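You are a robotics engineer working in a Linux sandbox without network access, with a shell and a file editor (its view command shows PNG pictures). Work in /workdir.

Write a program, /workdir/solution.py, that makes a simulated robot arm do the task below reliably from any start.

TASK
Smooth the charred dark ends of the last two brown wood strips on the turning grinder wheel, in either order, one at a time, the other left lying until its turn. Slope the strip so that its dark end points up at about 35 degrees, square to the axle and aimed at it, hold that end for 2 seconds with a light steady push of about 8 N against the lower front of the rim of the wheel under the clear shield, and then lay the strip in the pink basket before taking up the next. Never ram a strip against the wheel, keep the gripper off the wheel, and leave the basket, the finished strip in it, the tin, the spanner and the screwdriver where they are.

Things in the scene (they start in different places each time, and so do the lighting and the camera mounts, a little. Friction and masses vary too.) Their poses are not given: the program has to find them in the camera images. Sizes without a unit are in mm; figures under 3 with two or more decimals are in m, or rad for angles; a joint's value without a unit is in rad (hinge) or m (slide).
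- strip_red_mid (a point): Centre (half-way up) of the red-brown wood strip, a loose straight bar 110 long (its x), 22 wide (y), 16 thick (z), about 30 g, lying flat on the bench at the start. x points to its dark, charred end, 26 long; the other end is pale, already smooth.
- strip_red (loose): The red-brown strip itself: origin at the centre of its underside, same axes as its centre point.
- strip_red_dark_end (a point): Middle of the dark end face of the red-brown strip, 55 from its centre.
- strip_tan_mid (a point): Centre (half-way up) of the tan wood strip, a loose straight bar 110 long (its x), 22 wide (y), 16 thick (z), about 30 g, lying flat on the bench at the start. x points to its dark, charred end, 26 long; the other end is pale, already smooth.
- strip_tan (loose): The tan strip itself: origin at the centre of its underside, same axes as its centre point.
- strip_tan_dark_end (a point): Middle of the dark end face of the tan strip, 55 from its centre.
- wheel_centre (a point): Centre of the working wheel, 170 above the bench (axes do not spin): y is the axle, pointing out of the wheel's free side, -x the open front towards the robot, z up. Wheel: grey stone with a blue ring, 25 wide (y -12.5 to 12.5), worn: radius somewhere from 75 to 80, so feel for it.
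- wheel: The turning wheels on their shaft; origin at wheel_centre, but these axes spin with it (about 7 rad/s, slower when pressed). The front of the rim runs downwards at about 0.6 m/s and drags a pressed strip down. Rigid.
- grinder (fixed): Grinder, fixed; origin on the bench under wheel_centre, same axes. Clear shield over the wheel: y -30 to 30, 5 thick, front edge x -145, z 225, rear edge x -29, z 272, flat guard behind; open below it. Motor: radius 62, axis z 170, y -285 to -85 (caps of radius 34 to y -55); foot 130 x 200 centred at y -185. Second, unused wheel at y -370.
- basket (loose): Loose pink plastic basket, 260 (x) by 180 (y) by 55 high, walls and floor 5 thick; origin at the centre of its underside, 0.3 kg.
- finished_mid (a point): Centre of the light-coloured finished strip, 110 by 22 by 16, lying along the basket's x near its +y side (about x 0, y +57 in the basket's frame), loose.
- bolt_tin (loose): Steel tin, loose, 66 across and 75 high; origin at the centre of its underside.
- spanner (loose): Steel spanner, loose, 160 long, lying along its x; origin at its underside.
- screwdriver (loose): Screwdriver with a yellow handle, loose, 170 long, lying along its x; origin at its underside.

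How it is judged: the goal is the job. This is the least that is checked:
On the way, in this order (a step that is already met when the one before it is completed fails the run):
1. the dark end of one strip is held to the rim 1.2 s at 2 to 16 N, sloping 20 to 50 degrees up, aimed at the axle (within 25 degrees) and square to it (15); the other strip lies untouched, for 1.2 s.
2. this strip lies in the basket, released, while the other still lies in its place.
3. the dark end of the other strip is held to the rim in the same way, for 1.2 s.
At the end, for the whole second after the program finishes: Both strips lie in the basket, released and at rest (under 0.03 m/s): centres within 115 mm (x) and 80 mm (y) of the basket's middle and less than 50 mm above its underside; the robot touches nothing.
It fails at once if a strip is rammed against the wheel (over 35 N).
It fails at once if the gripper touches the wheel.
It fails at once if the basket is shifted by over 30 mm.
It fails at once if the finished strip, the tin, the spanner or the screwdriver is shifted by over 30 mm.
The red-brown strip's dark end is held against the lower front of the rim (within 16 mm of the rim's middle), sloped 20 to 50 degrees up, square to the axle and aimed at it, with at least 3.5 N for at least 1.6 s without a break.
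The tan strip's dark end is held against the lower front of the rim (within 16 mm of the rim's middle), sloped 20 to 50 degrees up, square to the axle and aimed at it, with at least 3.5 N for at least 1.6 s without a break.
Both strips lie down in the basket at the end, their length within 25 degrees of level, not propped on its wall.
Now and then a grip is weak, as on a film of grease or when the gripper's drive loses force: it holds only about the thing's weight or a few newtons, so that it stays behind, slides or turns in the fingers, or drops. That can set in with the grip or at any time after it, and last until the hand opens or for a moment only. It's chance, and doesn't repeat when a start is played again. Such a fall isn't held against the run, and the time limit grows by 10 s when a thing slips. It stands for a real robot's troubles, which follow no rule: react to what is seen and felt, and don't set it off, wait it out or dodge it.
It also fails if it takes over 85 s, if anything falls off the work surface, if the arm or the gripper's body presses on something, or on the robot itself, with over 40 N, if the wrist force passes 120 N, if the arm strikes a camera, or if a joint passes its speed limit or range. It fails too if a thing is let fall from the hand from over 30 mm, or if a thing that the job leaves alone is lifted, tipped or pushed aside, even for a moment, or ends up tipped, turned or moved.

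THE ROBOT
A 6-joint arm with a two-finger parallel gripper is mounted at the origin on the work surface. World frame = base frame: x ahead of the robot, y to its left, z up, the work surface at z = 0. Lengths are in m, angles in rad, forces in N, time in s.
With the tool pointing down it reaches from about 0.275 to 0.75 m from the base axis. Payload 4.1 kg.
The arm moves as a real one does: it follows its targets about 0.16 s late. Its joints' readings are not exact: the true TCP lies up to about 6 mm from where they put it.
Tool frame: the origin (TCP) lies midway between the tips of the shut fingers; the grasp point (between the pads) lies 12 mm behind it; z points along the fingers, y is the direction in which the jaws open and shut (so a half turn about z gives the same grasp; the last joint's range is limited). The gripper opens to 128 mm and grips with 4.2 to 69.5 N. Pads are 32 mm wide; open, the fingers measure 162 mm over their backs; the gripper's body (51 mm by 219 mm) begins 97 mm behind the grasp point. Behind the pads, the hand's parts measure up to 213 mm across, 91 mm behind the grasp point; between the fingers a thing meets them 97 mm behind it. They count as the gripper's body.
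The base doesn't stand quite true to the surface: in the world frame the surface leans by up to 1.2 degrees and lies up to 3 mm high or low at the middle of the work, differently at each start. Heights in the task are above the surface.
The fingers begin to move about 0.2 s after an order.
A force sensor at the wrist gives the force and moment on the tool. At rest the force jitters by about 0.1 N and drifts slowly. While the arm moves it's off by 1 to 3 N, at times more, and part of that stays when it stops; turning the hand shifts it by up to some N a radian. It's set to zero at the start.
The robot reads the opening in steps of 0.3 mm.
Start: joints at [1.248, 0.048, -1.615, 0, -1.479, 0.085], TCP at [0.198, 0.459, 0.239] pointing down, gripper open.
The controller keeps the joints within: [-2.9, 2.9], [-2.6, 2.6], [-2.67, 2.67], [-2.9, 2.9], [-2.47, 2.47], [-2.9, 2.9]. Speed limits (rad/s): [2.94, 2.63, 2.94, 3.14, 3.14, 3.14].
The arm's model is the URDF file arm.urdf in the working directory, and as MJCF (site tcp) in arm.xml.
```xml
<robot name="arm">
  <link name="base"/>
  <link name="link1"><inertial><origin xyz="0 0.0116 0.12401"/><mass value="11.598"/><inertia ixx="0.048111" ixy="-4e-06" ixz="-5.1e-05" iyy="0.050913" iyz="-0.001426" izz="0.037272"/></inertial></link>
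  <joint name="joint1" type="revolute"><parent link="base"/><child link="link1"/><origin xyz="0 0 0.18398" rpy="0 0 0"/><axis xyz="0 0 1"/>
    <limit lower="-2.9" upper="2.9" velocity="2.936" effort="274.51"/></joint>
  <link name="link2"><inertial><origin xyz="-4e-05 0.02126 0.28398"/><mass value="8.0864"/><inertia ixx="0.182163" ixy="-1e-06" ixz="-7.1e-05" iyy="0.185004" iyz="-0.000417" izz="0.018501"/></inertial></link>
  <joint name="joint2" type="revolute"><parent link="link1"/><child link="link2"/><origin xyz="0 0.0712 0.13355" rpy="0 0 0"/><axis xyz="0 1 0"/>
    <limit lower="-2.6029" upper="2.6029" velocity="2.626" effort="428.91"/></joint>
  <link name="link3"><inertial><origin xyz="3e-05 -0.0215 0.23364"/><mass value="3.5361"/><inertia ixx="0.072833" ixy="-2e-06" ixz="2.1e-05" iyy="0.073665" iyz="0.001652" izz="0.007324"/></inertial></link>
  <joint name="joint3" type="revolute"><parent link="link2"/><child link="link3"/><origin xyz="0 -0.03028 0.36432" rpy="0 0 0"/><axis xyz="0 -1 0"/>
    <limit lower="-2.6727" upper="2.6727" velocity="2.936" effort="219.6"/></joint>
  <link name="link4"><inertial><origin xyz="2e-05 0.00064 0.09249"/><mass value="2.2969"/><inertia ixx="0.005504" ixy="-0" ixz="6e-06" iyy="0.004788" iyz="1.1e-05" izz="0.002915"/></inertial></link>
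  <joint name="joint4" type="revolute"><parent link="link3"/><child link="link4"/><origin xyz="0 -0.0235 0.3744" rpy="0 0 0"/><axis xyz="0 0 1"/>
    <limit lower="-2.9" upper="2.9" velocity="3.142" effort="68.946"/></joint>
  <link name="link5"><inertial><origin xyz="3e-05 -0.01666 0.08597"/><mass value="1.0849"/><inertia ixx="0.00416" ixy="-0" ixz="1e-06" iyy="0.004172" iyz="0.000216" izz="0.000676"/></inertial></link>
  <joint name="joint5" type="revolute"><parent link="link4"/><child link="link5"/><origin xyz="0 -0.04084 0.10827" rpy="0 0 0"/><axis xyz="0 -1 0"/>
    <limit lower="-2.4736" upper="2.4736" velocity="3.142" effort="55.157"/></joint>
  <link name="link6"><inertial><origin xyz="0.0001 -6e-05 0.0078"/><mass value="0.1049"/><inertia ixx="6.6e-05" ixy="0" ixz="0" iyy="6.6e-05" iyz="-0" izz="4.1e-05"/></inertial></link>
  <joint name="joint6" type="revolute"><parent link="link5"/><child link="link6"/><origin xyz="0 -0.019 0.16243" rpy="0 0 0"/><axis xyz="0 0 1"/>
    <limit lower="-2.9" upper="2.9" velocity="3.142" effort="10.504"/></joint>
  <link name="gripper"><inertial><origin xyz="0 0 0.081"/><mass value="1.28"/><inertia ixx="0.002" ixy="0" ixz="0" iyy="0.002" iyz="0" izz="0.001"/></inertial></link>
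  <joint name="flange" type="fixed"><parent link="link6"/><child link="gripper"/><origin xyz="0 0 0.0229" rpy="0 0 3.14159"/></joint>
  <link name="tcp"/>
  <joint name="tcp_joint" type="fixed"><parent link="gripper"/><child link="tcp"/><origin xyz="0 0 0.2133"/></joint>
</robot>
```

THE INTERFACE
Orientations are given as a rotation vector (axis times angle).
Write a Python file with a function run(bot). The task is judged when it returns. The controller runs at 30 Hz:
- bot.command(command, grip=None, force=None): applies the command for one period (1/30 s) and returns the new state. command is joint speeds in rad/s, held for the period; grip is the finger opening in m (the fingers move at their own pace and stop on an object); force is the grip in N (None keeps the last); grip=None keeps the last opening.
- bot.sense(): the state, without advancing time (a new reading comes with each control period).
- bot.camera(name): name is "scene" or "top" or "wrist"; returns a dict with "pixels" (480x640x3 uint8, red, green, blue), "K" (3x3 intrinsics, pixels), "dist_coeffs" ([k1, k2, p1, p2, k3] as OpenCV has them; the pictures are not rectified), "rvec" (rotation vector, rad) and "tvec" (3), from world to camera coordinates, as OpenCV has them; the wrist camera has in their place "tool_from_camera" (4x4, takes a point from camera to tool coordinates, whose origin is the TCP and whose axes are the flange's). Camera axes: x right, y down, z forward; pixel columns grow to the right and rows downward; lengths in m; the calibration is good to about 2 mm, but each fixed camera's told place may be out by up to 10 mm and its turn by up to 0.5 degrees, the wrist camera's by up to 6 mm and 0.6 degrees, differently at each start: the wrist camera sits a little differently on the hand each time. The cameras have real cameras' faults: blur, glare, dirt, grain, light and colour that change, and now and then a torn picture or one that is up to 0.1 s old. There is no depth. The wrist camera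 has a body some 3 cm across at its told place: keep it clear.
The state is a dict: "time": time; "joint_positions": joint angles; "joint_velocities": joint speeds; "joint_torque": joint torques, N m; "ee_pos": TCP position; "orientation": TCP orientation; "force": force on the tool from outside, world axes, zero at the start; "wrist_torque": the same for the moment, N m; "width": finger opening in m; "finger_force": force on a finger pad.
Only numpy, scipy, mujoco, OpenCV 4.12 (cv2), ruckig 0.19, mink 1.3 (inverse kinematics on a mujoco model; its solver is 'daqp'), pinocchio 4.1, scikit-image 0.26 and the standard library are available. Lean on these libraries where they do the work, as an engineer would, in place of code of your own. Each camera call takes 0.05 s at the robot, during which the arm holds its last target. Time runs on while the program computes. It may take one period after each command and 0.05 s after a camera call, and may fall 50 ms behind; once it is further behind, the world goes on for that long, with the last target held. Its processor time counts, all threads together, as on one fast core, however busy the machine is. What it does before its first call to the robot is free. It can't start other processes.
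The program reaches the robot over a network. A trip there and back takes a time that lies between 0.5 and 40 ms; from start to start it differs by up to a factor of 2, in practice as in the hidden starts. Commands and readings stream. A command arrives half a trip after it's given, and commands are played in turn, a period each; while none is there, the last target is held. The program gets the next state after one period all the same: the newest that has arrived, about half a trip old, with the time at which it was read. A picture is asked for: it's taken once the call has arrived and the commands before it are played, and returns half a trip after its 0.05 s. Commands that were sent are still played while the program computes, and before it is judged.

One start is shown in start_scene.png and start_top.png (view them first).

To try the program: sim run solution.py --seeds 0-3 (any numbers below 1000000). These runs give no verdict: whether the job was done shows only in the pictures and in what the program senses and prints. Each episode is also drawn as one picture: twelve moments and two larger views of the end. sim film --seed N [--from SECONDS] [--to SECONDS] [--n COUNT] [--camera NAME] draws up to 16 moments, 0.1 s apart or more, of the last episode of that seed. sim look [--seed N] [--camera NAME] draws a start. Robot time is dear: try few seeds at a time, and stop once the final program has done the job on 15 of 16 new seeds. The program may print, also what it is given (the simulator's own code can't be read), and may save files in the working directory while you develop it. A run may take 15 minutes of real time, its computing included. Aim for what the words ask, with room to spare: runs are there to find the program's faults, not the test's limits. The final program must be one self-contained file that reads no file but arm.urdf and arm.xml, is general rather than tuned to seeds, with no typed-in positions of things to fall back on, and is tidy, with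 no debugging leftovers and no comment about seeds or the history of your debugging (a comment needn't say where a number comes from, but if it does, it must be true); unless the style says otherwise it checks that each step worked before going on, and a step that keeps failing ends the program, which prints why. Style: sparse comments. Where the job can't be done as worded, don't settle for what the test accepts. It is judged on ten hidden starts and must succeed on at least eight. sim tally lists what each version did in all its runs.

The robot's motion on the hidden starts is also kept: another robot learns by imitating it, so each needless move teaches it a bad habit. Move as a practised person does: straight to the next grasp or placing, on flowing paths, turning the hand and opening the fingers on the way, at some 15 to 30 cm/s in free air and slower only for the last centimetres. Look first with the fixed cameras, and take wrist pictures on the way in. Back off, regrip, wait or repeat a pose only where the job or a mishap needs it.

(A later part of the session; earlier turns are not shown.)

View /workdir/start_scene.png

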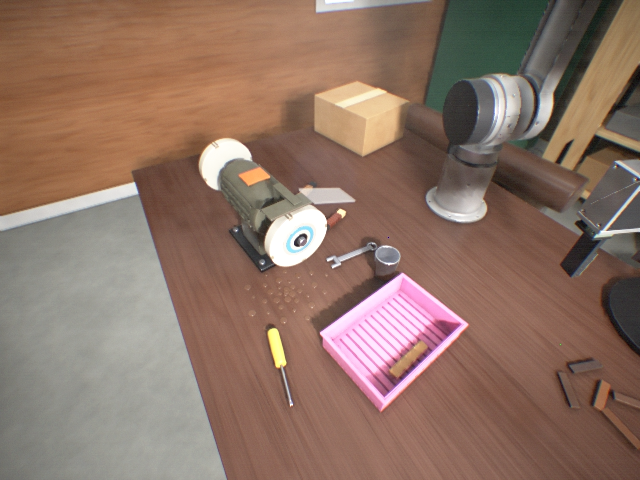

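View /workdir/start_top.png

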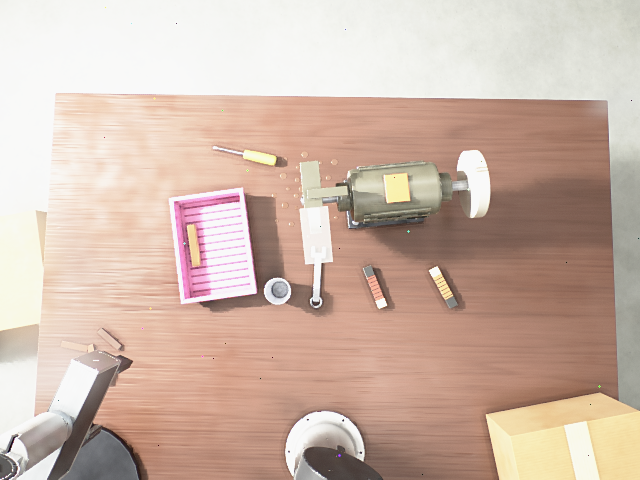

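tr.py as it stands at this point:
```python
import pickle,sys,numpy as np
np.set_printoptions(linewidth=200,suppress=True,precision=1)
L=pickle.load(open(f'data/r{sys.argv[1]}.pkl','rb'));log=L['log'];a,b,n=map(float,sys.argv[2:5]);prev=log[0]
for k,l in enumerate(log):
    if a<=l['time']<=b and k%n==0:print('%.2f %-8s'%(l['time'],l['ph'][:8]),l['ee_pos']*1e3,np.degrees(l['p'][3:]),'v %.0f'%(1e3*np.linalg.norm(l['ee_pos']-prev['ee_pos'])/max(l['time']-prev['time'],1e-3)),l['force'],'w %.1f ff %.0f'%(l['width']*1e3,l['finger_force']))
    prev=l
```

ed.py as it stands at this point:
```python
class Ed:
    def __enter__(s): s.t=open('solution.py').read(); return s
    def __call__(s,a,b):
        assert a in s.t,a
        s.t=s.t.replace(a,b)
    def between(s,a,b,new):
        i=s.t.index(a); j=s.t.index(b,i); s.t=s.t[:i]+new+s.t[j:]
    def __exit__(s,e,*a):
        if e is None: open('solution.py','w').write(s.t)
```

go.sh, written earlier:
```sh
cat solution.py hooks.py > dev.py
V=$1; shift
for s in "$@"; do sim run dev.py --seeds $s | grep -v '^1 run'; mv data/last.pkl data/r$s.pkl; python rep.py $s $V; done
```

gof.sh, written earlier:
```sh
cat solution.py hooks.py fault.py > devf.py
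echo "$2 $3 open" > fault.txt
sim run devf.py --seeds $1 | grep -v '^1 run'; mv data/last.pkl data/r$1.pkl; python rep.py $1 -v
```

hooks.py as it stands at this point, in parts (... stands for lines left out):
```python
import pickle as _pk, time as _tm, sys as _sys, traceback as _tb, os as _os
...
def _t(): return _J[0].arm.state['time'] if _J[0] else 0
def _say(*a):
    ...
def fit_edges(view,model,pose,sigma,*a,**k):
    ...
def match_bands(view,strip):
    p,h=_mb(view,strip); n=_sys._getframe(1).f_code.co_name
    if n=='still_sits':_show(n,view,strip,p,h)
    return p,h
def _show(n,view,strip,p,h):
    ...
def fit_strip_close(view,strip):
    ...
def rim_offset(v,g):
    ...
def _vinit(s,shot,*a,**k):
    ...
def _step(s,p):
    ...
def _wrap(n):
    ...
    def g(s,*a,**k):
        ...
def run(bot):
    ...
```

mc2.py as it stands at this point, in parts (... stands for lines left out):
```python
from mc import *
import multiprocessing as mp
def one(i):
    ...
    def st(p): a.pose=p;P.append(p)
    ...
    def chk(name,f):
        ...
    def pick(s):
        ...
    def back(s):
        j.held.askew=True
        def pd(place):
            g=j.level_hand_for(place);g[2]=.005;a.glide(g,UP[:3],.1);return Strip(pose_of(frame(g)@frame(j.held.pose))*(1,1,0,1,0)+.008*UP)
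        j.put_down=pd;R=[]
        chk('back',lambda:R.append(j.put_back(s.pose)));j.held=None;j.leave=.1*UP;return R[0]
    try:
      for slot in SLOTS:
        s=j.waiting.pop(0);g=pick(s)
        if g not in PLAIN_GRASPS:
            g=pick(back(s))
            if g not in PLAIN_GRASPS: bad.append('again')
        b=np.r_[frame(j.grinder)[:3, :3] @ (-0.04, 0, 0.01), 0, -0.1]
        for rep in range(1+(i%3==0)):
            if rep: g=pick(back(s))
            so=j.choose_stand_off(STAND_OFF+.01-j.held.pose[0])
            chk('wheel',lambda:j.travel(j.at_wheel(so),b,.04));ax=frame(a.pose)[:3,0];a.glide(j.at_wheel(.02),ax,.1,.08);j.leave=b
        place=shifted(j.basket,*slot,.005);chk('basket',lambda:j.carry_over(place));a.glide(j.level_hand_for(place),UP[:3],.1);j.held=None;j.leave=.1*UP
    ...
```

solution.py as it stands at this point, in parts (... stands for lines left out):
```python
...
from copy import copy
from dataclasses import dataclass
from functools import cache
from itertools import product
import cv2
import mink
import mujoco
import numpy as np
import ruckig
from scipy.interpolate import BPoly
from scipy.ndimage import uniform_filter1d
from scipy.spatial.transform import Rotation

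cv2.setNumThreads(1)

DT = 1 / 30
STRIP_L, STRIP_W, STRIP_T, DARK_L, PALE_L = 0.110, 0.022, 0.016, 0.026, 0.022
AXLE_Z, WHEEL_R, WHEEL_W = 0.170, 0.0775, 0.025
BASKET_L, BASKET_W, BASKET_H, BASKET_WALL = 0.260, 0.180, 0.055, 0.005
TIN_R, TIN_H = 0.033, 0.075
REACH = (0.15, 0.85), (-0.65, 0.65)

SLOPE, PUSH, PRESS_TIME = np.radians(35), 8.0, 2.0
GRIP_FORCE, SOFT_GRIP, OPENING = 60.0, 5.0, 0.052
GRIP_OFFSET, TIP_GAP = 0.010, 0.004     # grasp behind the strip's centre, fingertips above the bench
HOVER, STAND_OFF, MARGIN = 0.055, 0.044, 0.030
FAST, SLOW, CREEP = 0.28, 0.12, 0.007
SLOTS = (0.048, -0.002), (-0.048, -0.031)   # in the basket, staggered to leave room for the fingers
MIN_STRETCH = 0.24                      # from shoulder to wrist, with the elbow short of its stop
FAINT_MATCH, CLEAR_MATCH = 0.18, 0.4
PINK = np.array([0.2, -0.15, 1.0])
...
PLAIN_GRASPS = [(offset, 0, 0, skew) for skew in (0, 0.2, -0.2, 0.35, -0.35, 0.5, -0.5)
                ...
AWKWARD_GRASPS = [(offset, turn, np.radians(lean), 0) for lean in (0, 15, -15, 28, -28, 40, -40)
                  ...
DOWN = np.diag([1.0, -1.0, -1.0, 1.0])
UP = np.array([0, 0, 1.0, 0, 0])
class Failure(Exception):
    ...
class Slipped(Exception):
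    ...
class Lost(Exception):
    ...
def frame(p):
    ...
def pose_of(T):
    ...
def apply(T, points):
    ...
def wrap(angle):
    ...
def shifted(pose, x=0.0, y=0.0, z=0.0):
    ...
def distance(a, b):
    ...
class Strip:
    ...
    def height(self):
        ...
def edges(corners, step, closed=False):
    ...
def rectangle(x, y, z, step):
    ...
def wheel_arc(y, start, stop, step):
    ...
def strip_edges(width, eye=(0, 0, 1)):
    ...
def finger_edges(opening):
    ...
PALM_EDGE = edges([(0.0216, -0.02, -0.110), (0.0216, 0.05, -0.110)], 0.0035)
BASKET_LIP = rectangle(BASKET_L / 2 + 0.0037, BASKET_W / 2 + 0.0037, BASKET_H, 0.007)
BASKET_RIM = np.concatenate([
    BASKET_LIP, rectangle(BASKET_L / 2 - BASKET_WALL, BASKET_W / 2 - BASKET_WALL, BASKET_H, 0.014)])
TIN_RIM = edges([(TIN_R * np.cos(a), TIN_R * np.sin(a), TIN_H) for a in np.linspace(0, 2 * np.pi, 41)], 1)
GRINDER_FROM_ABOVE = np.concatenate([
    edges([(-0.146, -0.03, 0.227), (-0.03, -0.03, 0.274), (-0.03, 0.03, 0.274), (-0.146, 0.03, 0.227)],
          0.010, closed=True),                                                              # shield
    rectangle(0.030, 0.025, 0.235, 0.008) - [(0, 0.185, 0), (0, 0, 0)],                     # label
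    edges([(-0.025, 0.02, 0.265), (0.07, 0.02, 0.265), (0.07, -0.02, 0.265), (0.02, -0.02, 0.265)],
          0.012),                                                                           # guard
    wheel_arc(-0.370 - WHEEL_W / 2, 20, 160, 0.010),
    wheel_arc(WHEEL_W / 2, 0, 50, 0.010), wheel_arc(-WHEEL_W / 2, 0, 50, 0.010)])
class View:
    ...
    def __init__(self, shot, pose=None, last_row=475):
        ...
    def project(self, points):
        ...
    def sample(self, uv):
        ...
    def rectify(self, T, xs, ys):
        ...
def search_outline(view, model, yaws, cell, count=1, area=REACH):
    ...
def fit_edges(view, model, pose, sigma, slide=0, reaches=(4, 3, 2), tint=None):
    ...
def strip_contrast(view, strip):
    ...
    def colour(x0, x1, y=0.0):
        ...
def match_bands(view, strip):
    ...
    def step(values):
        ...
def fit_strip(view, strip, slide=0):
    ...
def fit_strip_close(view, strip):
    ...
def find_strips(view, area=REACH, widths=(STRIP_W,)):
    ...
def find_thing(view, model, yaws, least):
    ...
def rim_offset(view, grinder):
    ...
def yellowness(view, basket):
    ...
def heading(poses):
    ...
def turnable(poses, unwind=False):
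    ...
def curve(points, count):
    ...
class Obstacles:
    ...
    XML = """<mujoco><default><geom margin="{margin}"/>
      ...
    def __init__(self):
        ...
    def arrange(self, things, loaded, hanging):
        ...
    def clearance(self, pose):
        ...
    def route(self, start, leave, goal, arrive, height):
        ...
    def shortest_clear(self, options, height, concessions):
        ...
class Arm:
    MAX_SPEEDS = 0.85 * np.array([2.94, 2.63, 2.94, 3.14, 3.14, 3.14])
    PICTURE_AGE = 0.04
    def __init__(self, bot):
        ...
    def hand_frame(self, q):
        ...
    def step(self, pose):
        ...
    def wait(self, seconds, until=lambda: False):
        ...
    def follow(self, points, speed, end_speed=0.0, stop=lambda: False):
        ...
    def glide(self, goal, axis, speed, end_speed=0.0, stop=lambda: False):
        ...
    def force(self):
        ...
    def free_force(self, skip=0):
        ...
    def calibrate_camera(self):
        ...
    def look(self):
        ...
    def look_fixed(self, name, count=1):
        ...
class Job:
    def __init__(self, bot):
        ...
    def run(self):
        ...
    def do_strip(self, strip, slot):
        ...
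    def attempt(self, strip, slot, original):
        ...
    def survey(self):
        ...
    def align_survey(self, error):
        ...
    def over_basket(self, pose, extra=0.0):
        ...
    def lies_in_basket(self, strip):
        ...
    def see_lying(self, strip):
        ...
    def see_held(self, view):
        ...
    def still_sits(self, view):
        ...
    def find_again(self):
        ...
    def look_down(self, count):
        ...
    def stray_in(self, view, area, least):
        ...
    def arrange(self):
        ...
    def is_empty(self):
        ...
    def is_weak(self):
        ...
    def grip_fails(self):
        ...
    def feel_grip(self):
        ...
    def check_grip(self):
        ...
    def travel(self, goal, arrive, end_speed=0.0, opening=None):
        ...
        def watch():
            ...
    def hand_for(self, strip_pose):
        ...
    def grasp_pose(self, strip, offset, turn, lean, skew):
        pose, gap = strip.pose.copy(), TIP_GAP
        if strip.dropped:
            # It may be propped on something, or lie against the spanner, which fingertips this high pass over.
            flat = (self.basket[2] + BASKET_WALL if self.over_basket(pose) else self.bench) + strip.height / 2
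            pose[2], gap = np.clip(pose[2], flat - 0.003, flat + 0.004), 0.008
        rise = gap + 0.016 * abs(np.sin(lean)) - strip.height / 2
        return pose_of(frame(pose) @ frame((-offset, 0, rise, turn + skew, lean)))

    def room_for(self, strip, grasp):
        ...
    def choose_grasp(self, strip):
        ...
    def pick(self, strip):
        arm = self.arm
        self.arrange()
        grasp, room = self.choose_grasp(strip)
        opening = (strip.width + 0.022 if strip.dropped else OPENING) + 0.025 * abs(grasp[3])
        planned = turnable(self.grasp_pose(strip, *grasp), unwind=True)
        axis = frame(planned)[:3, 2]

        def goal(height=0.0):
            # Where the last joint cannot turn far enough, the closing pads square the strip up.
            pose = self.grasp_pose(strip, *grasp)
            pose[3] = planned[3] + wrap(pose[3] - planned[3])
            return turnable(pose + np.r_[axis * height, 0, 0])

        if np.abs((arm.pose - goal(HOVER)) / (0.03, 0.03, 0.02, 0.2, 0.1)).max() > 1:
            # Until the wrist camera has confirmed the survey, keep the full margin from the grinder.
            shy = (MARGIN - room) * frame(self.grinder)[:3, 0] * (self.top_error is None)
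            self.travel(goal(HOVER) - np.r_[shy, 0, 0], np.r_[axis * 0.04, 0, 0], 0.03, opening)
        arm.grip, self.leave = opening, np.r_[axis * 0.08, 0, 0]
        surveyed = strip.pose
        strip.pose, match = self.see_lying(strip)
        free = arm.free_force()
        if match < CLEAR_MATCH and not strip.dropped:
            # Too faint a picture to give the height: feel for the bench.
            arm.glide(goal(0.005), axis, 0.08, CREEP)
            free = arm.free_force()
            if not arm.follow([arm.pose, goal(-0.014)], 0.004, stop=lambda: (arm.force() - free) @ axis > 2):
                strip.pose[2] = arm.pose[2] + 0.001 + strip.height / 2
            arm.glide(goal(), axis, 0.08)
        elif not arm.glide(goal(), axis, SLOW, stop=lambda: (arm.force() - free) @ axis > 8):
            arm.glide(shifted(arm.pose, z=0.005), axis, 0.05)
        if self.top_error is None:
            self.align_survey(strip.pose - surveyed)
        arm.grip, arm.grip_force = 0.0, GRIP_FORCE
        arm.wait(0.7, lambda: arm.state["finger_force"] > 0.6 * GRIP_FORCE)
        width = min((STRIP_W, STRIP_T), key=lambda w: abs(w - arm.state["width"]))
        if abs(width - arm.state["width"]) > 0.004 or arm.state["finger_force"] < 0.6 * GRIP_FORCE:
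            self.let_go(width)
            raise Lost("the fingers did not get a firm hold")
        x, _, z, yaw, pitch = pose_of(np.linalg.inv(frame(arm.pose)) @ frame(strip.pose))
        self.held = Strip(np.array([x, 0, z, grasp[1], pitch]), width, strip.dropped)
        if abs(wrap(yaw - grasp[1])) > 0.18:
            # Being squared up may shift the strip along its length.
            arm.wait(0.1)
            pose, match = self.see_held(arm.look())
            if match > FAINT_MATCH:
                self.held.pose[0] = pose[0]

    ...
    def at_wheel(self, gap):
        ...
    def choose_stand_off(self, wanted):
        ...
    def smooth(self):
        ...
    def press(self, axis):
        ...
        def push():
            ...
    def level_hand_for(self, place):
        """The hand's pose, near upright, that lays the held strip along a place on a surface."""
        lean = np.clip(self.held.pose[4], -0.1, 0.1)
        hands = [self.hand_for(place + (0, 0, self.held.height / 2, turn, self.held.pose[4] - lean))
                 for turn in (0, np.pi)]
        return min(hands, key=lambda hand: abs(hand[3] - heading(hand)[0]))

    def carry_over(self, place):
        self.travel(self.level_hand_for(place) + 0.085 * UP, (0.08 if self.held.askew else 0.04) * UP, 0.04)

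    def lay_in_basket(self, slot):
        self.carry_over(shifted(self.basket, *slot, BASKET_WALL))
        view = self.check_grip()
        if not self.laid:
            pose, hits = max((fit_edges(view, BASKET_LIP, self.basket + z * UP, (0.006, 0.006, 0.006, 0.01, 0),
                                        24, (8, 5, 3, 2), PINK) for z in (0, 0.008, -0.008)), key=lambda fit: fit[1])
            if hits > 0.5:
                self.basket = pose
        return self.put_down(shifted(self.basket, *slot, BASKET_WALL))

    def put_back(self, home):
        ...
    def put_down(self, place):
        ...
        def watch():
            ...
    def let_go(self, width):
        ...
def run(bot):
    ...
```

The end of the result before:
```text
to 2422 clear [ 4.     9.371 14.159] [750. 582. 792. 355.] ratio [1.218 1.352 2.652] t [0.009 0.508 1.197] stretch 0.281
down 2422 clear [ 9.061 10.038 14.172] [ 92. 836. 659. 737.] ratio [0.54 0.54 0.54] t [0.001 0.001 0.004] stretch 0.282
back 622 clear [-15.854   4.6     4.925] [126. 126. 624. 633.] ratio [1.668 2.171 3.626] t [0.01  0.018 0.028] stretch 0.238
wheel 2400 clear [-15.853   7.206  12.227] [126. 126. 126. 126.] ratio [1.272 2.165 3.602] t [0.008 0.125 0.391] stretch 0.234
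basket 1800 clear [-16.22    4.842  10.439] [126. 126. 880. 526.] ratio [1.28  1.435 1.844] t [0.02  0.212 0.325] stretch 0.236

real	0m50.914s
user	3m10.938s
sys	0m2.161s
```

```bash
cd /workdir && sed -i "s/if n=='still_sits':_show(n,/if n=='see_held':_show('still_sits',/" hooks.py && bash go.sh -v 30
```

```bash
cd /workdir && bash gof.sh 31 press 3.0
```

```text
seed 30: ran (48.58 s, 1.19 s of it while the program computed)
  peaks (forces smoothed over 0.04 s; joint_speed as a share of its limit): {'wrist_N': 8.48, 'joint_speed': 0.6}
  printed:
    strip 1 is smoothed and lies in the basket
    the strip gives way at the rim: putting the strip down
    strip 2 is smoothed and lies in the basket
seed 30 drawn, picture: /workdir/pics/film_37_30.png
 0.00 survey
 0.00 pick
 0.00 choose_grasp ((0.01, 0, 0, 0), np.float64(0.03))
 4.83    bands see_lying d [ 7.7 -0.1  3.3 -4.8] p [ 0.4315 -0.2846  0.0113 -2.8854] match 0.86
 4.92    bands see_lying d [ 7.4  0.6  3.3 -7.5] p [ 0.4312 -0.284   0.0113 -2.8881] match 0.86
 6.05 smooth
 9.57    bands still_sits d [ 1.1 -0.1  0.7  0. ] p [ 0.0111 -0.0001  0.0047  0.    ] match 0.86
 9.57    rim -2.7
 9.57 press
14.44 pressed True felt -2.8
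14.84 lay_in_basket
16.86    bands still_sits d [ 1.  -0.   0.4  0. ] p [ 0.011  -0.      0.0044  0.    ] match 0.78
16.86    fit <genexpr> d [  6.2   6.6  -4.  -13.7   0. ] p [ 0.508   0.3049 -0.0007  0.2407  0.    ] hits 1.00
16.86    fit <genexpr> d [  4.7   9.4  -2.  -13.8   0. ] p [0.5065 0.3077 0.0093 0.2405 0.    ] hits 0.69
16.86    fit <genexpr> d [  6.2   6.6   4.  -13.8   0. ] p [ 0.508   0.3049 -0.0008  0.2406  0.    ] hits 1.00
16.86 put_down
18.21    bands put_down d [ 0.5  0.2 -1.1 -1.8] p [0.5556 0.3146 0.0122 0.2389] match 0.85
18.21 floor err mm -0.1
18.21 pick
18.21 choose_grasp ((0.01, 0, 0, -0.35), np.float64(0.011146425453352718))
21.66    bands see_lying d [  4.1   1.6  -3.4 -13.1] p [ 0.4561 -0.1207  0.0079 -0.7141] match 0.79
21.74    bands see_lying d [  3.4   1.6  -3.4 -15.4] p [ 0.4554 -0.1208  0.0079 -0.7165] match 0.81
23.13    bands still_sits d [-1.8  0.1 -1.5  0. ] p [0.0076 0.0001 0.0025 0.    ] match 0.80
23.13 smooth
25.47    bands still_sits d [ 0.2 -0.   0.4  0. ] p [ 0.0077 -0.      0.0044  0.    ] match 0.77
25.47    rim -0.8
25.47 press
29.90 EXC press Slipped('the strip gives way at the rim')
30.30 EXC smooth Slipped('the strip gives way at the rim')
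30.30 put_back
32.13 put_down
33.97 find_again
35.22 found Strip(pose=array([ 0.4578, -0.1206,  0.0113,  0.2042,  0.    ]), width=0.022, dropped=False, askew=False, score=np.float64(0.7725978443096133))
35.22 pick
35.22 choose_grasp ((0.01, 0, 0, 0), np.float64(0.021954854824183086))
35.40    bands see_lying d [-1.6 -0.  -2.4  2.2] p [ 0.4563 -0.1206  0.0089  0.2063] match 0.84
35.48    bands see_lying d [-1.6 -0.1 -2.4  2.8] p [ 0.4562 -0.1207  0.0089  0.2069] match 0.84
36.72 smooth
38.24    bands still_sits d [-1.8  0.1 -1.5  0. ] p [0.0082 0.0001 0.0025 0.    ] match 0.81
38.24    rim -1.4
38.24 press
42.67 pressed True felt -4.3
43.08 lay_in_basket
44.89    bands still_sits d [-1.6  0.1 -1.5  0. ] p [0.0084 0.0001 0.0025 0.    ] match 0.83
44.89 put_down
46.21    bands put_down d [-0.9  0.1 -2.2  7. ] p [0.4679 0.2635 0.0111 0.2477] match 0.83
46.21 floor err mm -1.2
  pick t 0.8-6.0 maxF 4.3;  press t 9.6-14.4 maxF 8.5; contact at +2.5s f [3.3 6.  8.1 8.3 8.3 8.3 8.3 8.2 8.3 8.3] q3 -2.542
  put_down t 16.9-18.1 maxF 10.8;  pick t 18.7-23.0 maxF 3.5;  press t 25.5-29.9 maxF 5.7; contact at +2.0s f [2.8 4.6 4.5 4.2 3.3 3.2 3.1 3.2 3.3 3.5 3.4] q3 -2.538
  put_down t 32.2-34.0 maxF 2.2;  pick t 35.5-36.7 maxF 1.5;  press t 38.3-42.7 maxF 8.6; contact at +2.2s f [2.9 6.8 7.8 8.1 8.1 8.2 8.3 8.4 8.4 8.2] q3 -2.536
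  put_down t 44.9-46.1 maxF 2.8;
  cmd speed max [0.9 1.1 0.9 1.  0.9 2. ] [43.5, 37.2, 16.1, 8.3, 15.1, 8.1] q3min -2.612 q5max -0.49
```

```text
seed 31: ran (41.69 s, 2.06 s of it while the program computed)
  peaks (forces smoothed over 0.04 s; joint_speed as a share of its limit): {'wrist_N': 26.71, 'joint_speed': 0.81}
  printed:
    the grip is weak: putting the strip down
    the hand is empty: looking for the strip
    the fingers did not get a firm hold: looking for the strip
    this grip does not suit the wheel: putting the strip down
    the hand is empty: looking for the strip
    this grip does not suit the wheel: putting the strip down
    the hand is empty: looking for the strip
    the fingers did not get a firm hold: looking for the strip
    the fingers did not get a firm hold: looking for the strip
    stopped: the strip keeps getting away
seed 31 drawn, picture: /workdir/pics/film_38_31.png
 0.00 survey
 0.00 pick
 0.00 choose_grasp ((0.01, 0, 0, 0), np.float64(0.03))
 4.37    bands see_lying d [-8.7 -5.9  1.9  3.2] p [ 0.4493 -0.1561  0.0099 -2.2675] match 0.89
 4.44    bands see_lying d [-9.3 -5.4  1.9  2.8] p [ 0.4486 -0.1555  0.0099 -2.2678] match 0.89
 5.58 smooth
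 8.09    bands still_sits d [ 0.7 -0.   0.4  0. ] p [ 0.0107 -0.      0.0044  0.    ] match 0.90
 8.40    bands still_sits d [ 0.7 -0.   0.4  0. ] p [ 0.0107 -0.      0.0044  0.    ] match 0.90
 8.40    rim 2.6
 8.40 press
11.67 EXC press Slipped('the grip is weak')
11.70 FAULT injected
12.10 EXC smooth Slipped('the grip is weak')
12.10 put_back
12.33 EXC put_back Lost('the hand is empty')
12.33 find_again
12.82 found Strip(pose=array([ 0.5507, -0.0178,  0.0099,  0.3634,  0.    ]), width=0.022, dropped=False, askew=False, score=np.float64(0.7716415593023815))
12.82 pick
12.82 choose_grasp ((0.02, 3.141592653589793, np.float64(-0.4886921905584123), 0), np.float64(0.021707559984555452))
16.28    bands see_lying d [-6.2 -3.2  4.7 -4.6] p [ 0.5445 -0.021   0.0145  0.3588] match 0.67
16.37    bands see_lying d [-6.2 -3.2  5.6 -5.3] p [ 0.5444 -0.021   0.0155  0.3581] match 0.68
18.10 EXC pick Lost('the fingers did not get a firm hold')
18.10 find_again
19.22 found Strip(pose=array([ 0.5412, -0.0104,  0.0099,  0.2817, -0.    ]), width=0.022, dropped=False, askew=False, score=np.float64(0.620660263222055))
19.22 pick
19.22 choose_grasp ((0, 3.141592653589793, np.float64(-0.4886921905584123), 0), np.float64(0.012632943120795492))
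19.53    bands see_lying d [-5.7 -1.9  6.6  8.5] p [ 0.5355 -0.0123  0.0165  0.2902] match 0.69
19.61    bands see_lying d [-5.6 -1.9  6.6  7.9] p [ 0.5356 -0.0123  0.0165  0.2897] match 0.69
20.74 smooth
20.74 EXC smooth Slipped('this grip does not suit the wheel')
20.74 put_back
21.04 EXC put_back Lost('the hand is empty')
21.04 find_again
22.12 found Strip(pose=array([ 0.534 , -0.0065,  0.0099,  0.2823, -0.    ]), width=0.022, dropped=False, askew=False, score=np.float64(0.6343642993707441))
22.12 pick
22.12 choose_grasp ((0, 3.141592653589793, np.float64(-0.4886921905584123), 0), np.float64(0.018273368798679954))
22.43    bands see_lying d [-3.8 -0.8  5.3  4.7] p [ 0.5303 -0.0073  0.0152  0.287 ] match 0.75
22.52    bands see_lying d [-3.  -0.6  4.4  6.4] p [ 0.531  -0.0071  0.0142  0.2887] match 0.73
23.55 smooth
23.55 EXC smooth Slipped('this grip does not suit the wheel')
23.55 put_back
23.72 EXC put_back Lost('the hand is empty')
23.72 find_again
24.83 found Strip(pose=array([ 0.5302, -0.0052,  0.0099,  0.2744,  0.    ]), width=0.022, dropped=False, askew=False, score=np.float64(0.8107761214192427))
24.83 pick
24.83 choose_grasp ((0.038, 3.141592653589793, np.float64(-0.2617993877991494), 0), np.float64(0.011933759160678369))
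26.33    bands see_lying d [ -5.8   0.4   4.3 -38.1] p [ 0.5244 -0.0048  0.0142  0.2363] match 0.67
26.41    bands see_lying d [ -6.4   0.    7.4 -38.3] p [ 0.5238 -0.0052  0.0173  0.2362] match 0.70
26.49    bands see_lying d [ -3.8   0.4   6.5 -38.3] p [ 0.5264 -0.0049  0.0164  0.2361] match 0.78
28.23 EXC pick Lost('the fingers did not get a firm hold')
28.23 find_again
33.58 found Strip(pose=array([ 0.5265, -0.0054,  0.0099, -0.0712,  0.    ]), width=0.022, dropped=False, askew=False, score=np.float64(0.5664817679120668))
33.58 pick
33.58 choose_grasp ((0.038, 3.141592653589793, np.float64(-0.2617993877991494), 0), np.float64(0.01490846631680301))
37.08    bands see_lying d [-3.4  2.7  5.5 -3.9] p [ 0.523  -0.0028  0.0154 -0.0751] match 0.77
37.16    bands see_lying d [-4.   3.3  6.7 -5.7] p [ 0.5225 -0.0022  0.0165 -0.0769] match 0.78
38.89 EXC pick Lost('the fingers did not get a firm hold')
38.89 find_again
40.04 found Strip(pose=array([ 0.563 , -0.021 ,  0.0099, -0.0082, -0.    ]), width=0.022, dropped=False, askew=False, score=np.float64(0.746480221497512))
  pick t 0.8-5.6 maxF 5.1;  press t 8.4-11.7 maxF 2.2; contact at +0.0s f [ 0.   1.4 -0.1  0.1  0.3  0.3  0.2  0.3  0.4  0.3  0.1  0.5  0.3 -0. ] q3 -2.465
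  pick t 13.2-18.1 maxF 37.6;  pick t 19.6-20.7 maxF 1.5;  pick t 22.6-23.6 maxF 3.6;  pick t 25.4-28.2 maxF 17.4;  pick t 34.3-38.9 maxF 26.5;
  weak [7.7] [12.1] 19
  cmd speed max [0.9 1.  0.8 1.6 1.1 2.7] [13.7, 13.5, 14.4, 13.5, 15.7, 13.7] q3min -2.570 q5max -0.46
```

View /workdir/data/v31.png

```bash
cd /workdir && python tr.py 31 16.2 24 4; sim film --seed 31 --from 11.5 --to 24 --n 16 --camera wrist
```

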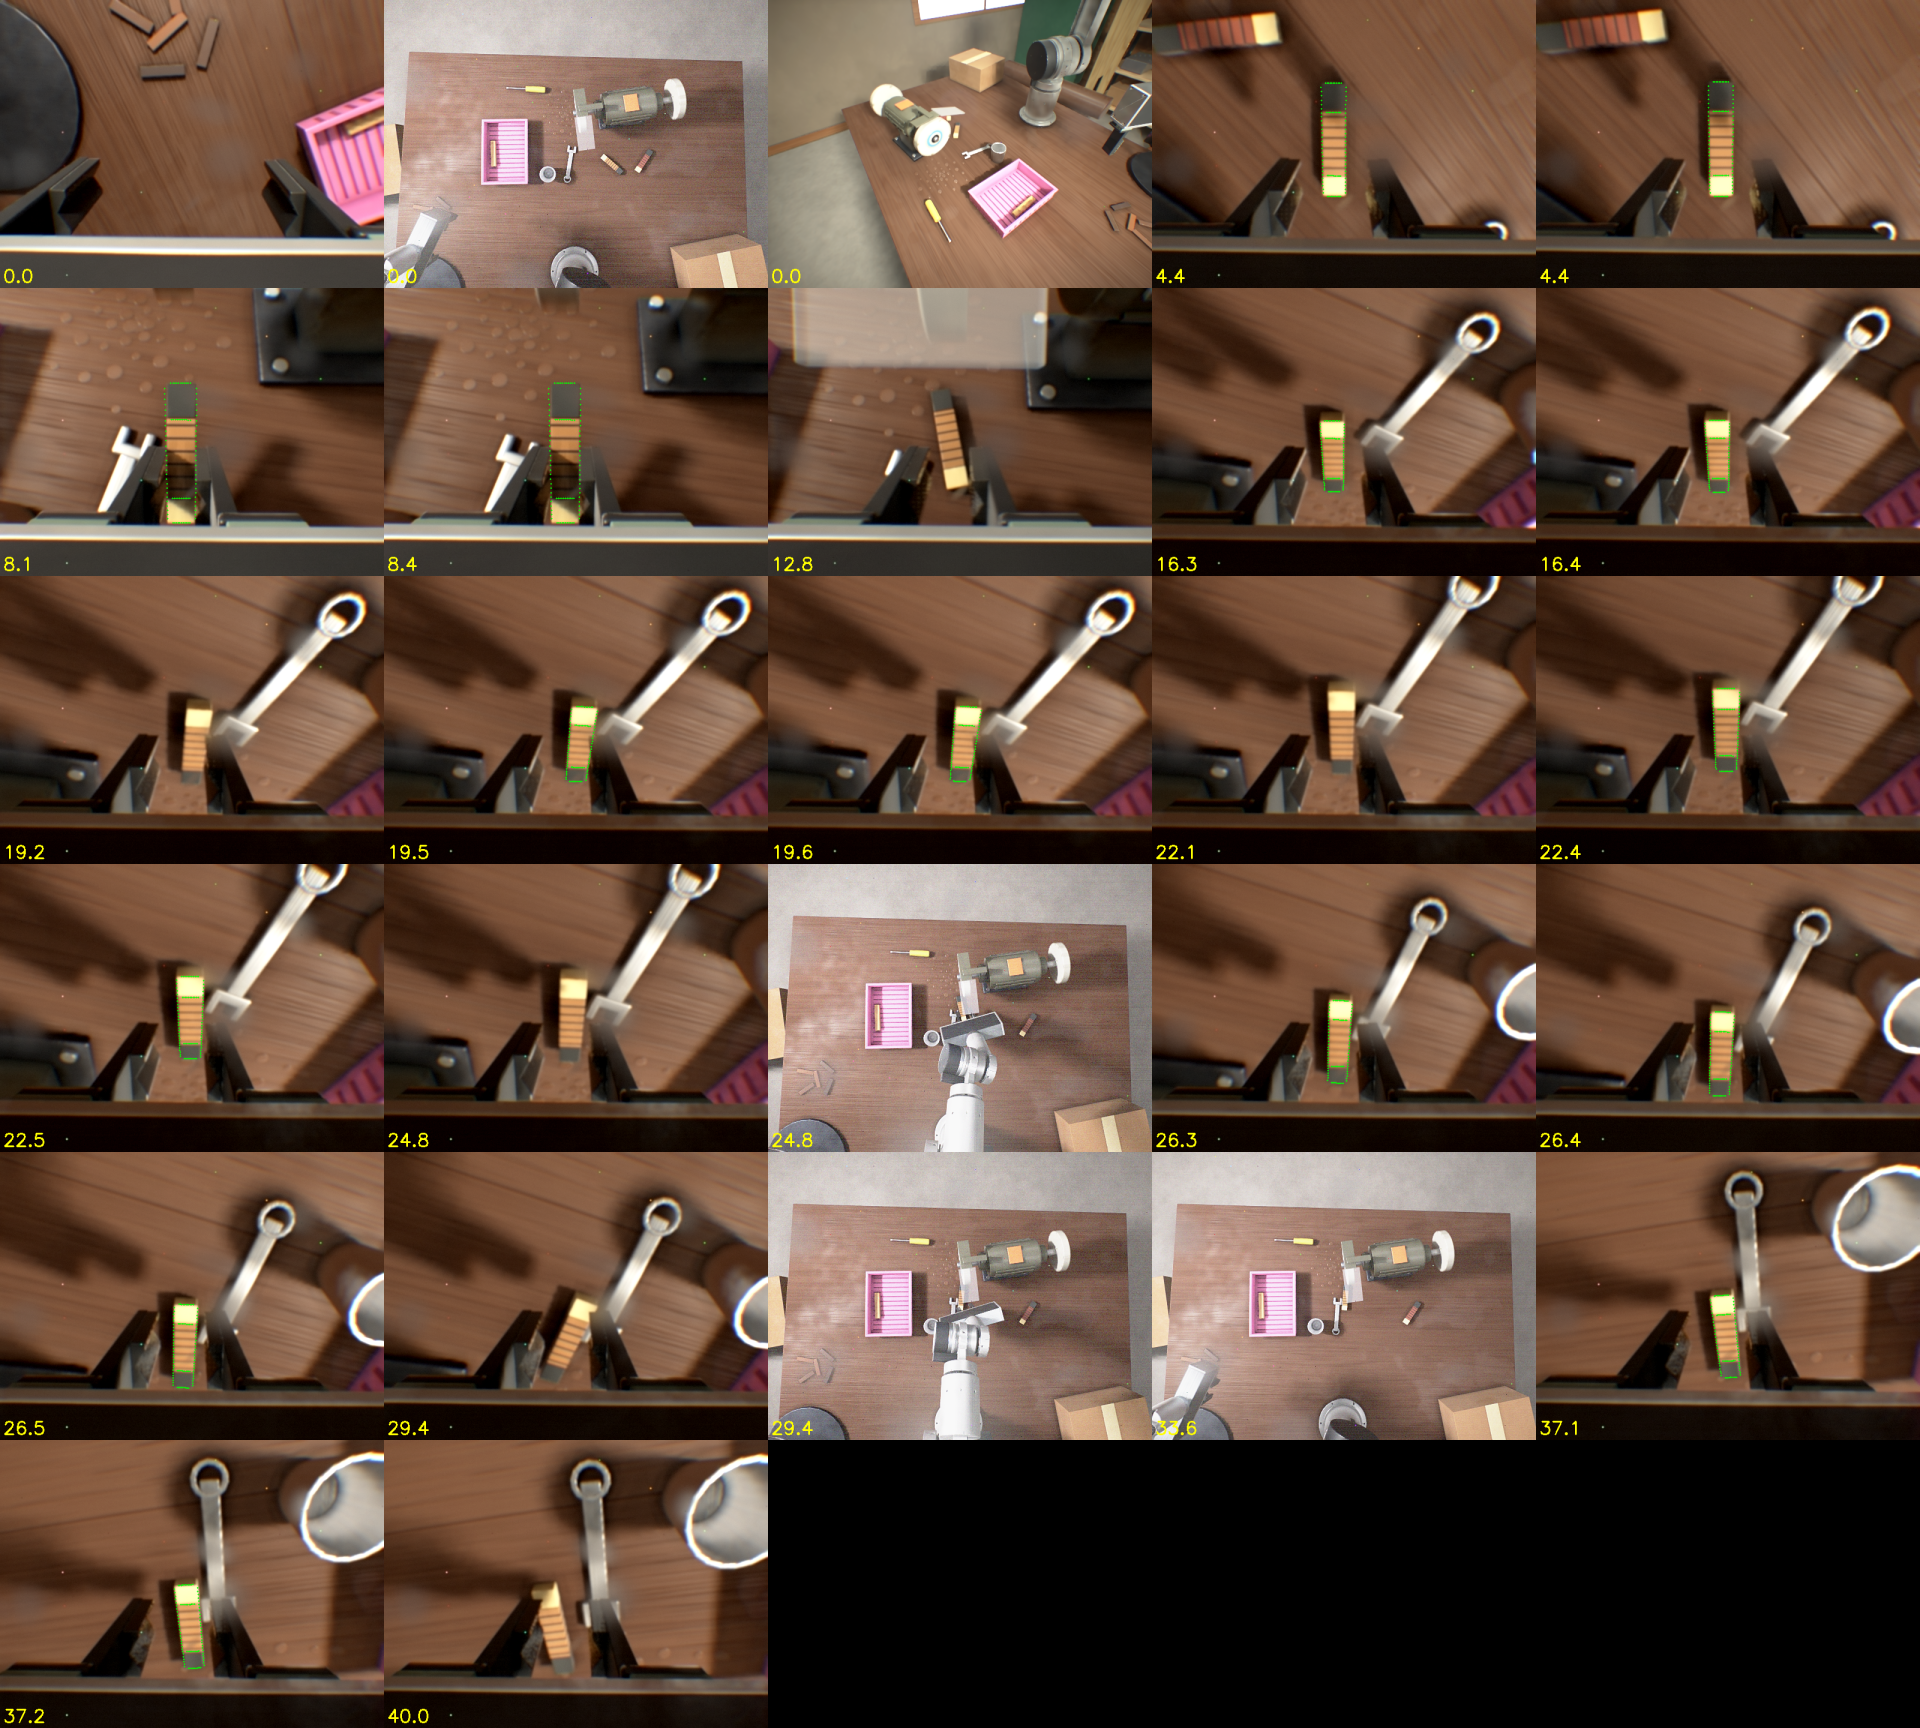

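```text
16.47 pick     [507.5 -34.4  66.3] [-159.2  -28. ] v 27 [-3.7 -1.7 -1.1] w 44.1 ff 0
16.60 pick     [510.7 -34.4  66.6] [-159.4  -28. ] v 33 [-3.7 -1.6 -0.3] w 44.1 ff 0
16.73 pick     [514.5 -33.4  57. ] [-159.5  -28. ] v 110 [-3.1 -2.6 -0.4] w 44.1 ff 0
16.87 pick     [517.2 -31.   39.1] [-159.5  -28. ] v 140 [-4.3 -1.8 -1.1] w 44.1 ff 0
17.00 pick     [520.8 -28.5  24.1] [-159.5  -28. ] v 96 [-3.9 -1.  -2.2] w 44.1 ff 0
17.13 pick     [523.2 -27.7  19. ] [-159.5  -28. ] v 18 [-3.6 -1.6 -1.8] w 44.1 ff 0
17.27 pick     [525.7 -28.1  21.8] [-159.5  -28. ] v 32 [-3.5 -1.8 -1. ] w 43.8 ff 0
17.40 pick     [526.9 -28.3  23.6] [-159.5  -28. ] v 5 [-3.8 -1.6 -0.6] w 22.6 ff 0
17.53 pick     [529.  -28.7  25.1] [-159.5  -28. ] v 20 [-7.  -3.3 13.8] w 2.4 ff 9
17.67 pick     [529.3 -28.7  25.3] [-159.5  -28. ] v 1 [-7.7 -0.5 19.5] w 0.5 ff 10
17.80 pick     [529.5 -28.9  25.4] [-159.5  -28. ] v 4 [-4.5 -1.9 15.6] w 0.5 ff 8
17.93 pick     [529.6 -28.9  25.4] [-159.5  -28. ] v 1 [-4.1 -1.8 15.2] w 0.5 ff 8
18.07 pick     [529.7 -29.   25.5] [-159.5  -28. ] v 3 [-3.3 -5.5 13.9] w 15.1 ff 7
18.20 find_aga [530.3 -29.3  25.8] [-159.5  -28. ] v 2 [-6.4 -5.6 19.7] w 29.1 ff 9
18.33 find_aga [529.9 -28.9  26.1] [-159.5  -28. ] v 13 [-0.8 -2.   9.1] w 30.1 ff 4
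18.47 find_aga [522.6 -28.5  28.6] [-159.5  -28. ] v 79 [-3.7 -1.2 -2.1] w 35.5 ff 0
18.60 find_aga [515.1 -30.9  40.4] [-159.5  -28. ] v 124 [-3.4 -1.1 -1.8] w 36.0 ff 0
18.73 find_aga [512.1 -33.8  55.4] [-159.5  -28. ] v 99 [-3.6 -1.3 -0.6] w 36.0 ff 0
18.87 find_aga [510.9 -34.9  60.3] [-159.5  -28. ] v 14 [-3.6 -2.  -0.3] w 36.0 ff 0
19.00 find_aga [508.2 -34.5  56.8] [-159.5  -28. ] v 36 [-3.6 -1.9 -1.1] w 36.0 ff 0
19.13 find_aga [506.9 -34.3  55. ] [-159.5  -28. ] v 4 [-3.8 -2.  -1.2] w 36.0 ff 0
19.74 pick     [507.9 -34.7  57.1] [-159.6  -28. ] v 0 [-3.9 -1.9 -1.2] w 36.0 ff 0
19.88 pick     [509.2 -34.8  56.6] [-161.2  -28. ] v 27 [-4.2 -2.5 -1.1] w 39.3 ff 0
20.01 pick     [515.5 -30.7  52.5] [-162.9  -28. ] v 89 [-3.9 -1.9 -1. ] w 43.8 ff 0
20.14 pick     [523.  -20.7  44.3] [-163.4  -28. ] v 119 [-3.1 -1.8 -0.6] w 44.1 ff 0
20.27 pick     [529.3 -13.9  31.9] [-163.4  -28. ] v 112 [-3.9 -0.6 -0.3] w 44.1 ff 0
20.41 pick     [532.5 -12.7  21.1] [-163.4  -28. ] v 61 [-3.  -1.  -1.2] w 44.1 ff 0
20.54 pick     [534.1 -13.   19.7] [-163.4  -28. ] v 18 [-3.5 -1.7 -1. ] w 44.1 ff 0
20.68 pick     [536.2 -13.2  22.8] [-163.4  -28. ] v 23 [-3.9 -1.3 -0.9] w 29.3 ff 0
20.81 put_back [538.6 -13.4  24.7] [-163.4  -28. ] v 57 [-10.9   0.1  28.3] w 7.0 ff 39
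20.94 put_back [539.8 -13.1  25.9] [-163.4  -28. ] v 3 [-2.2  1.1 12.9] w 0.5 ff 8
21.07 find_aga [537.6 -12.5  26.2] [-163.4  -28. ] v 26 [-2.4 -1.3  3.9] w 0.5 ff 3
21.21 find_aga [535.3 -12.4  26.3] [-163.4  -28. ] v 13 [-2.7 -1.4  2.3] w 0.5 ff 2
21.34 find_aga [531.4 -12.8  26.6] [-163.4  -28. ] v 49 [-3.2 -1.5 -2.4] w 9.1 ff 0
21.48 find_aga [524.4 -14.3  34.7] [-163.4  -28. ] v 108 [-3.4 -1.6 -1.1] w 32.3 ff 0
21.61 find_aga [520.1 -16.5  50.4] [-163.4  -28. ] v 121 [-3.6 -2.  -0.3] w 35.8 ff 0
21.74 find_aga [519.2 -17.9  60.2] [-163.4  -28. ] v 38 [-4.1 -1.6 -0.3] w 36.0 ff 0
21.88 find_aga [517.1 -17.8  58.4] [-163.4  -28. ] v 36 [-3.9 -1.7 -1.3] w 36.0 ff 0
22.01 find_aga [515.3 -17.6  55.4] [-163.4  -28. ] v 14 [-4.  -1.6 -1.3] w 36.0 ff 0
22.62 pick     [516.3 -17.8  57.5] [-163.4  -28. ] v 1 [-4.  -1.7 -1. ] w 36.0 ff 0
22.75 pick     [516.5 -18.   57.2] [-163.4  -28. ] v 12 [-4.  -1.4 -0.7] w 36.3 ff 0
22.88 pick     [520.1 -16.2  52.1] [-163.5  -28. ] v 79 [-3.5 -1.8 -0.4] w 43.3 ff 0
23.02 pick     [523.3 -10.5  37.7] [-163.5  -28. ] v 134 [-4.2 -1.1 -1.2] w 43.8 ff 0
23.15 pick     [526.1  -7.3  22.7] [-163.5  -28. ] v 96 [-3.6 -1.5 -2.1] w 44.1 ff 0
23.28 pick     [528.2  -7.   18.1] [-163.5  -28. ] v 17 [-3.9 -1.5 -0.9] w 44.1 ff 0
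23.42 pick     [531.   -7.3  21.6] [-163.5  -28. ] v 38 [-3.7 -1.7 -1.1] w 40.6 ff 0
23.55 pick     [532.3  -7.3  23.6] [-163.5  -28. ] v 6 [-5.2 -1.8  2.4] w 16.9 ff 68
23.68 put_back [535.   -7.8  25.6] [-163.5  -28. ] v 11 [-8.  -3.2 17.2] w 1.3 ff 9
23.82 find_aga [535.3  -7.9  25.9] [-163.5  -28. ] v 4 [-4.5 -1.8 13.7] w 0.5 ff 8
23.95 find_aga [534.3  -7.5  26. ] [-163.5  -28. ] v 21 [-3.  -2.   6.7] w 1.3 ff 4
picture: /workdir/pics/part_0_31.png
```

```bash
cd /workdir && python - <<'E'
from ed import Ed
with Ed() as r:
    r.between("        pose, gap = strip.pose.copy(), TIP_GAP","        return pose_of(frame(pose) @ frame((-offset",'''        pose = strip.pose.copy()
        if strip.dropped:
            flat = (self.basket[2] + BASKET_WALL if self.over_basket(pose) else self.bench) + strip.height / 2
            pose[2] = np.clip(pose[2], flat - 0.003, flat + 0.006)
        rise = TIP_GAP + PAD_W / 2 * abs(np.sin(lean)) - strip.height / 2
''')
    r("TIN_R, TIN_H = 0.033, 0.075\n","TIN_R, TIN_H = 0.033, 0.075\nPAD_W = 0.032\n")
    r.between("        free = arm.free_force()\n        if match < CLEAR_MATCH","        if self.top_error is None:\n            self.align_survey",'''        # A faint picture does not give the height, and a dropped strip may lie against a tool: feel the way down.
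        feel, free = match < CLEAR_MATCH or strip.dropped, arm.free_force()
        if not arm.glide(goal(0.005 * feel), axis, 0.07 if feel or grasp[2] else SLOW, CREEP * feel,
                         lambda: (arm.force() - free) @ axis > 8):
            arm.glide(shifted(arm.pose, z=0.005), axis, 0.05)
        elif feel:
            if arm.follow([arm.pose, goal(-0.014)], 0.004, stop=lambda: (arm.force() - arm.free_force(3)) @ axis > 4):
                arm.glide(goal(), axis, 0.05)
            else:
                strip.pose[2] += arm.pose[2] + 0.001 + TIP_GAP - goal()[2]
                arm.glide(shifted(arm.pose, z=0.003), axis, 0.05)
''')
    r.between("        lean = np.clip(self.held.pose[4], -0.1, 0.1)","    def carry_over",'''        tilt = self.held.pose[4] - np.clip(self.held.pose[4], -0.1, 0.1)
        return self.hand_for(place + (0, 0, self.held.height / 2, 0, tilt))

    def place_in_basket(self, slot):
        """The slot's pose, the way round that twists the hand less."""
        def twist(place):
            hand = self.level_hand_for(place)
            return abs(hand[3] - heading(hand)[0])

        return min((shifted(self.basket, *slot, BASKET_WALL) + (0, 0, 0, turn, 0) for turn in (0, np.pi)), key=twist)

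''')
    r("self.carry_over(shifted(self.basket, *slot, BASKET_WALL))","self.carry_over(self.place_in_basket(slot))")
    r("return self.put_down(shifted(self.basket, *slot, BASKET_WALL))","return self.put_down(self.place_in_basket(slot))")
E
sed -i 's/place=shifted(j.basket,\*slot,.005)/place=j.place_in_basket(slot)/' mc2.py; python mc2.py 400; bash gof.sh 31 press 3.0
```

```text
to 1074 clear [ 5.728  9.351 14.88 ] [355. 182. 302. 151.] ratio [1.213 1.342 1.786] t [0.01  0.478 0.804] stretch 0.284
down 1074 clear [ 9.061 10.189 14.562] [ 92. 177. 396. 328.] ratio [0.54 0.54 0.54] t [0.001 0.001 0.003] stretch 0.292
back 274 clear [-15.854   4.311   7.057] [126. 126. 279. 162.] ratio [1.666 2.116 4.264] t [0.009 0.019 0.029] stretch 0.249
wheel 1068 clear [-15.853   6.836  13.495] [126. 126. 126. 126.] ratio [1.27  2.091 3.52 ] t [0.008 0.118 0.335] stretch 0.234
basket 800 clear [-16.22    4.848  12.271] [126. 126. 302. 149.] ratio [1.283 1.431 1.821] t [0.02  0.17  0.299] stretch 0.239
seed 31: ran (56.91 s, 0.81 s of it while the program computed)
  peaks (forces smoothed over 0.04 s; joint_speed as a share of its limit): {'wrist_N': 9.9, 'joint_speed': 0.78}
  printed:
    the grip is weak: putting the strip down
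    the hand is empty: looking for the strip
    this grip does not suit the wheel: putting the strip down
    strip 1 is smoothed and lies in the basket
    strip 2 is smoothed and lies in the basket
seed 31 drawn, picture: /workdir/pics/film_39_31.png
 0.00 survey
 0.00 pick
 0.00 choose_grasp ((0.01, 0, 0, 0), np.float64(0.03))
 4.33    bands see_lying d [-8.7 -5.9  1.9  2.6] p [ 0.4493 -0.1561  0.0099 -2.2681] match 0.89
 4.40    bands see_lying d [-9.4 -5.5  1.9  2.4] p [ 0.4485 -0.1556  0.0099 -2.2683] match 0.89
 5.53 smooth
 8.02    bands still_sits d [ 0.1  0.  -0.7  0. ] p [0.0101 0.     0.0033 0.    ] match 0.90
 8.02    rim 3.3
 8.02 press
11.28 EXC press Slipped('the grip is weak')
11.32 FAULT injected
11.68 EXC smooth Slipped('the grip is weak')
11.68 put_back
11.92 EXC put_back Lost('the hand is empty')
11.92 find_again
12.39 found Strip(pose=array([ 0.5512, -0.017 ,  0.0099,  0.3691,  0.    ]), width=0.022, dropped=False, askew=False, score=np.float64(0.6940903955533149))
12.39 pick
12.39 choose_grasp ((0.02, 3.141592653589793, np.float64(-0.4886921905584123), 0), np.float64(0.02273988448876705))
15.84    bands see_lying d [-5.6 -3.1  4.5 -4.1] p [ 0.5455 -0.0201  0.0144  0.3651] match 0.67
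15.92    bands see_lying d [-6.4 -3.5  6.1 -5.9] p [ 0.5447 -0.0205  0.016   0.3633] match 0.68
19.65 smooth
19.65 EXC smooth Slipped('this grip does not suit the wheel')
19.65 put_back
21.62 put_down
23.65 find_again
24.90 found Strip(pose=array([ 0.4547, -0.1545,  0.0099,  0.1668,  0.    ]), width=0.022, dropped=False, askew=False, score=np.float64(0.7931903369169698))
24.90 pick
24.90 choose_grasp ((0.01, 0, 0, 0), np.float64(0.03))
27.45    bands see_lying d [ 2.6  0.4 -1.9  2.3] p [ 0.4573 -0.1541  0.0079  0.1691] match 0.87
27.53    bands see_lying d [ 1.5  0.5 -1.9  0.1] p [ 0.4561 -0.154   0.008   0.1668] match 0.88
28.70 smooth
30.22    bands still_sits d [-1.5  0.1 -2.2  0. ] p [0.0085 0.0001 0.0018 0.    ] match 0.87
30.22    rim -0.5
30.22 press
35.52 pressed False felt -6.1
36.40    bands still_sits d [-1.7  0.2 -2.9  0. ] p [0.0083 0.0002 0.0011 0.    ] match 0.86
36.40 lay_in_basket
38.52    bands still_sits d [-0.9  0.  -0.4  0. ] p [0.0091 0.     0.0036 0.    ] match 0.83
38.52    fit <genexpr> d [2.2 6.  4.4 1.9 0. ] p [0.4971 0.3015 0.0062 0.0289 0.    ] hits 1.00
38.52    fit <genexpr> d [ 2.2  6.  -3.6  1.9  0. ] p [0.4971 0.3015 0.0063 0.0289 0.    ] hits 1.00
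38.52    fit <genexpr> d [3.1 3.1 3.2 0.5 0. ] p [ 0.4981  0.2986 -0.0029  0.0274  0.    ] hits 0.88
38.52 put_down
39.80    bands put_down d [-1.5 -0.2 -2.6 -9.9] p [0.5437 0.3007 0.0176 0.019 ] match 0.84
39.80 floor err mm -1.6
39.80 pick
39.80 choose_grasp ((0.01, 0, 0, 0), np.float64(0.03))
43.00    bands see_lying d [ 2.9 -1.2 -1.4  4.3] p [ 0.4673 -0.2963  0.0084 -0.5884] match 0.85
43.08    bands see_lying d [ 1.8 -0.3 -1.9  6.4] p [ 0.4662 -0.2954  0.008  -0.5864] match 0.86
44.24 smooth
46.16    bands still_sits d [-2.1  0.2 -2.9  0. ] p [0.0079 0.0002 0.0011 0.    ] match 0.84
46.16    rim 0.1
46.16 press
50.96 pressed True felt -6.8
51.39 lay_in_basket
53.23    bands still_sits d [-1.6  0.1 -2.6  0. ] p [0.0084 0.0001 0.0014 0.    ] match 0.81
53.23 put_down
54.55    bands put_down d [-2.   0.2 -6.4  4. ] p [0.4481 0.2693 0.0138 0.0329] match 0.77
54.55 floor err mm -5.4
  pick t 0.7-5.5 maxF 5.3;  press t 8.1-11.3 maxF 7.1; contact at +2.9s f [2.6 6.3] q3 -2.464
  pick t 12.7-19.6 maxF 9.8;  put_down t 21.6-23.6 maxF 11.3;  pick t 25.1-28.7 maxF 4.8;  press t 30.2-35.5 maxF 8.5; contact at +3.0s f [2.9 6.  7.8 7.9 8.  8.2 8.2 8.3 8.5 8.2] q3 -2.470
  put_down t 38.5-39.7 maxF 2.9;  pick t 39.9-44.2 maxF 2.5;  press t 46.2-51.0 maxF 8.1; contact at +2.5s f [2.6 6.3 7.3 7.6 7.7 7.8 7.9 7.9 7.9 8. ] q3 -2.469
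  put_down t 53.3-54.5 maxF 2.6;
  weak [11.3] [11.7] 13
  cmd speed max [0.9 0.9 0.9 1.6 1.  2.7] [36.9, 38.0, 38.0, 13.0, 15.3, 13.1] q3min -2.520 q5max -0.45
```

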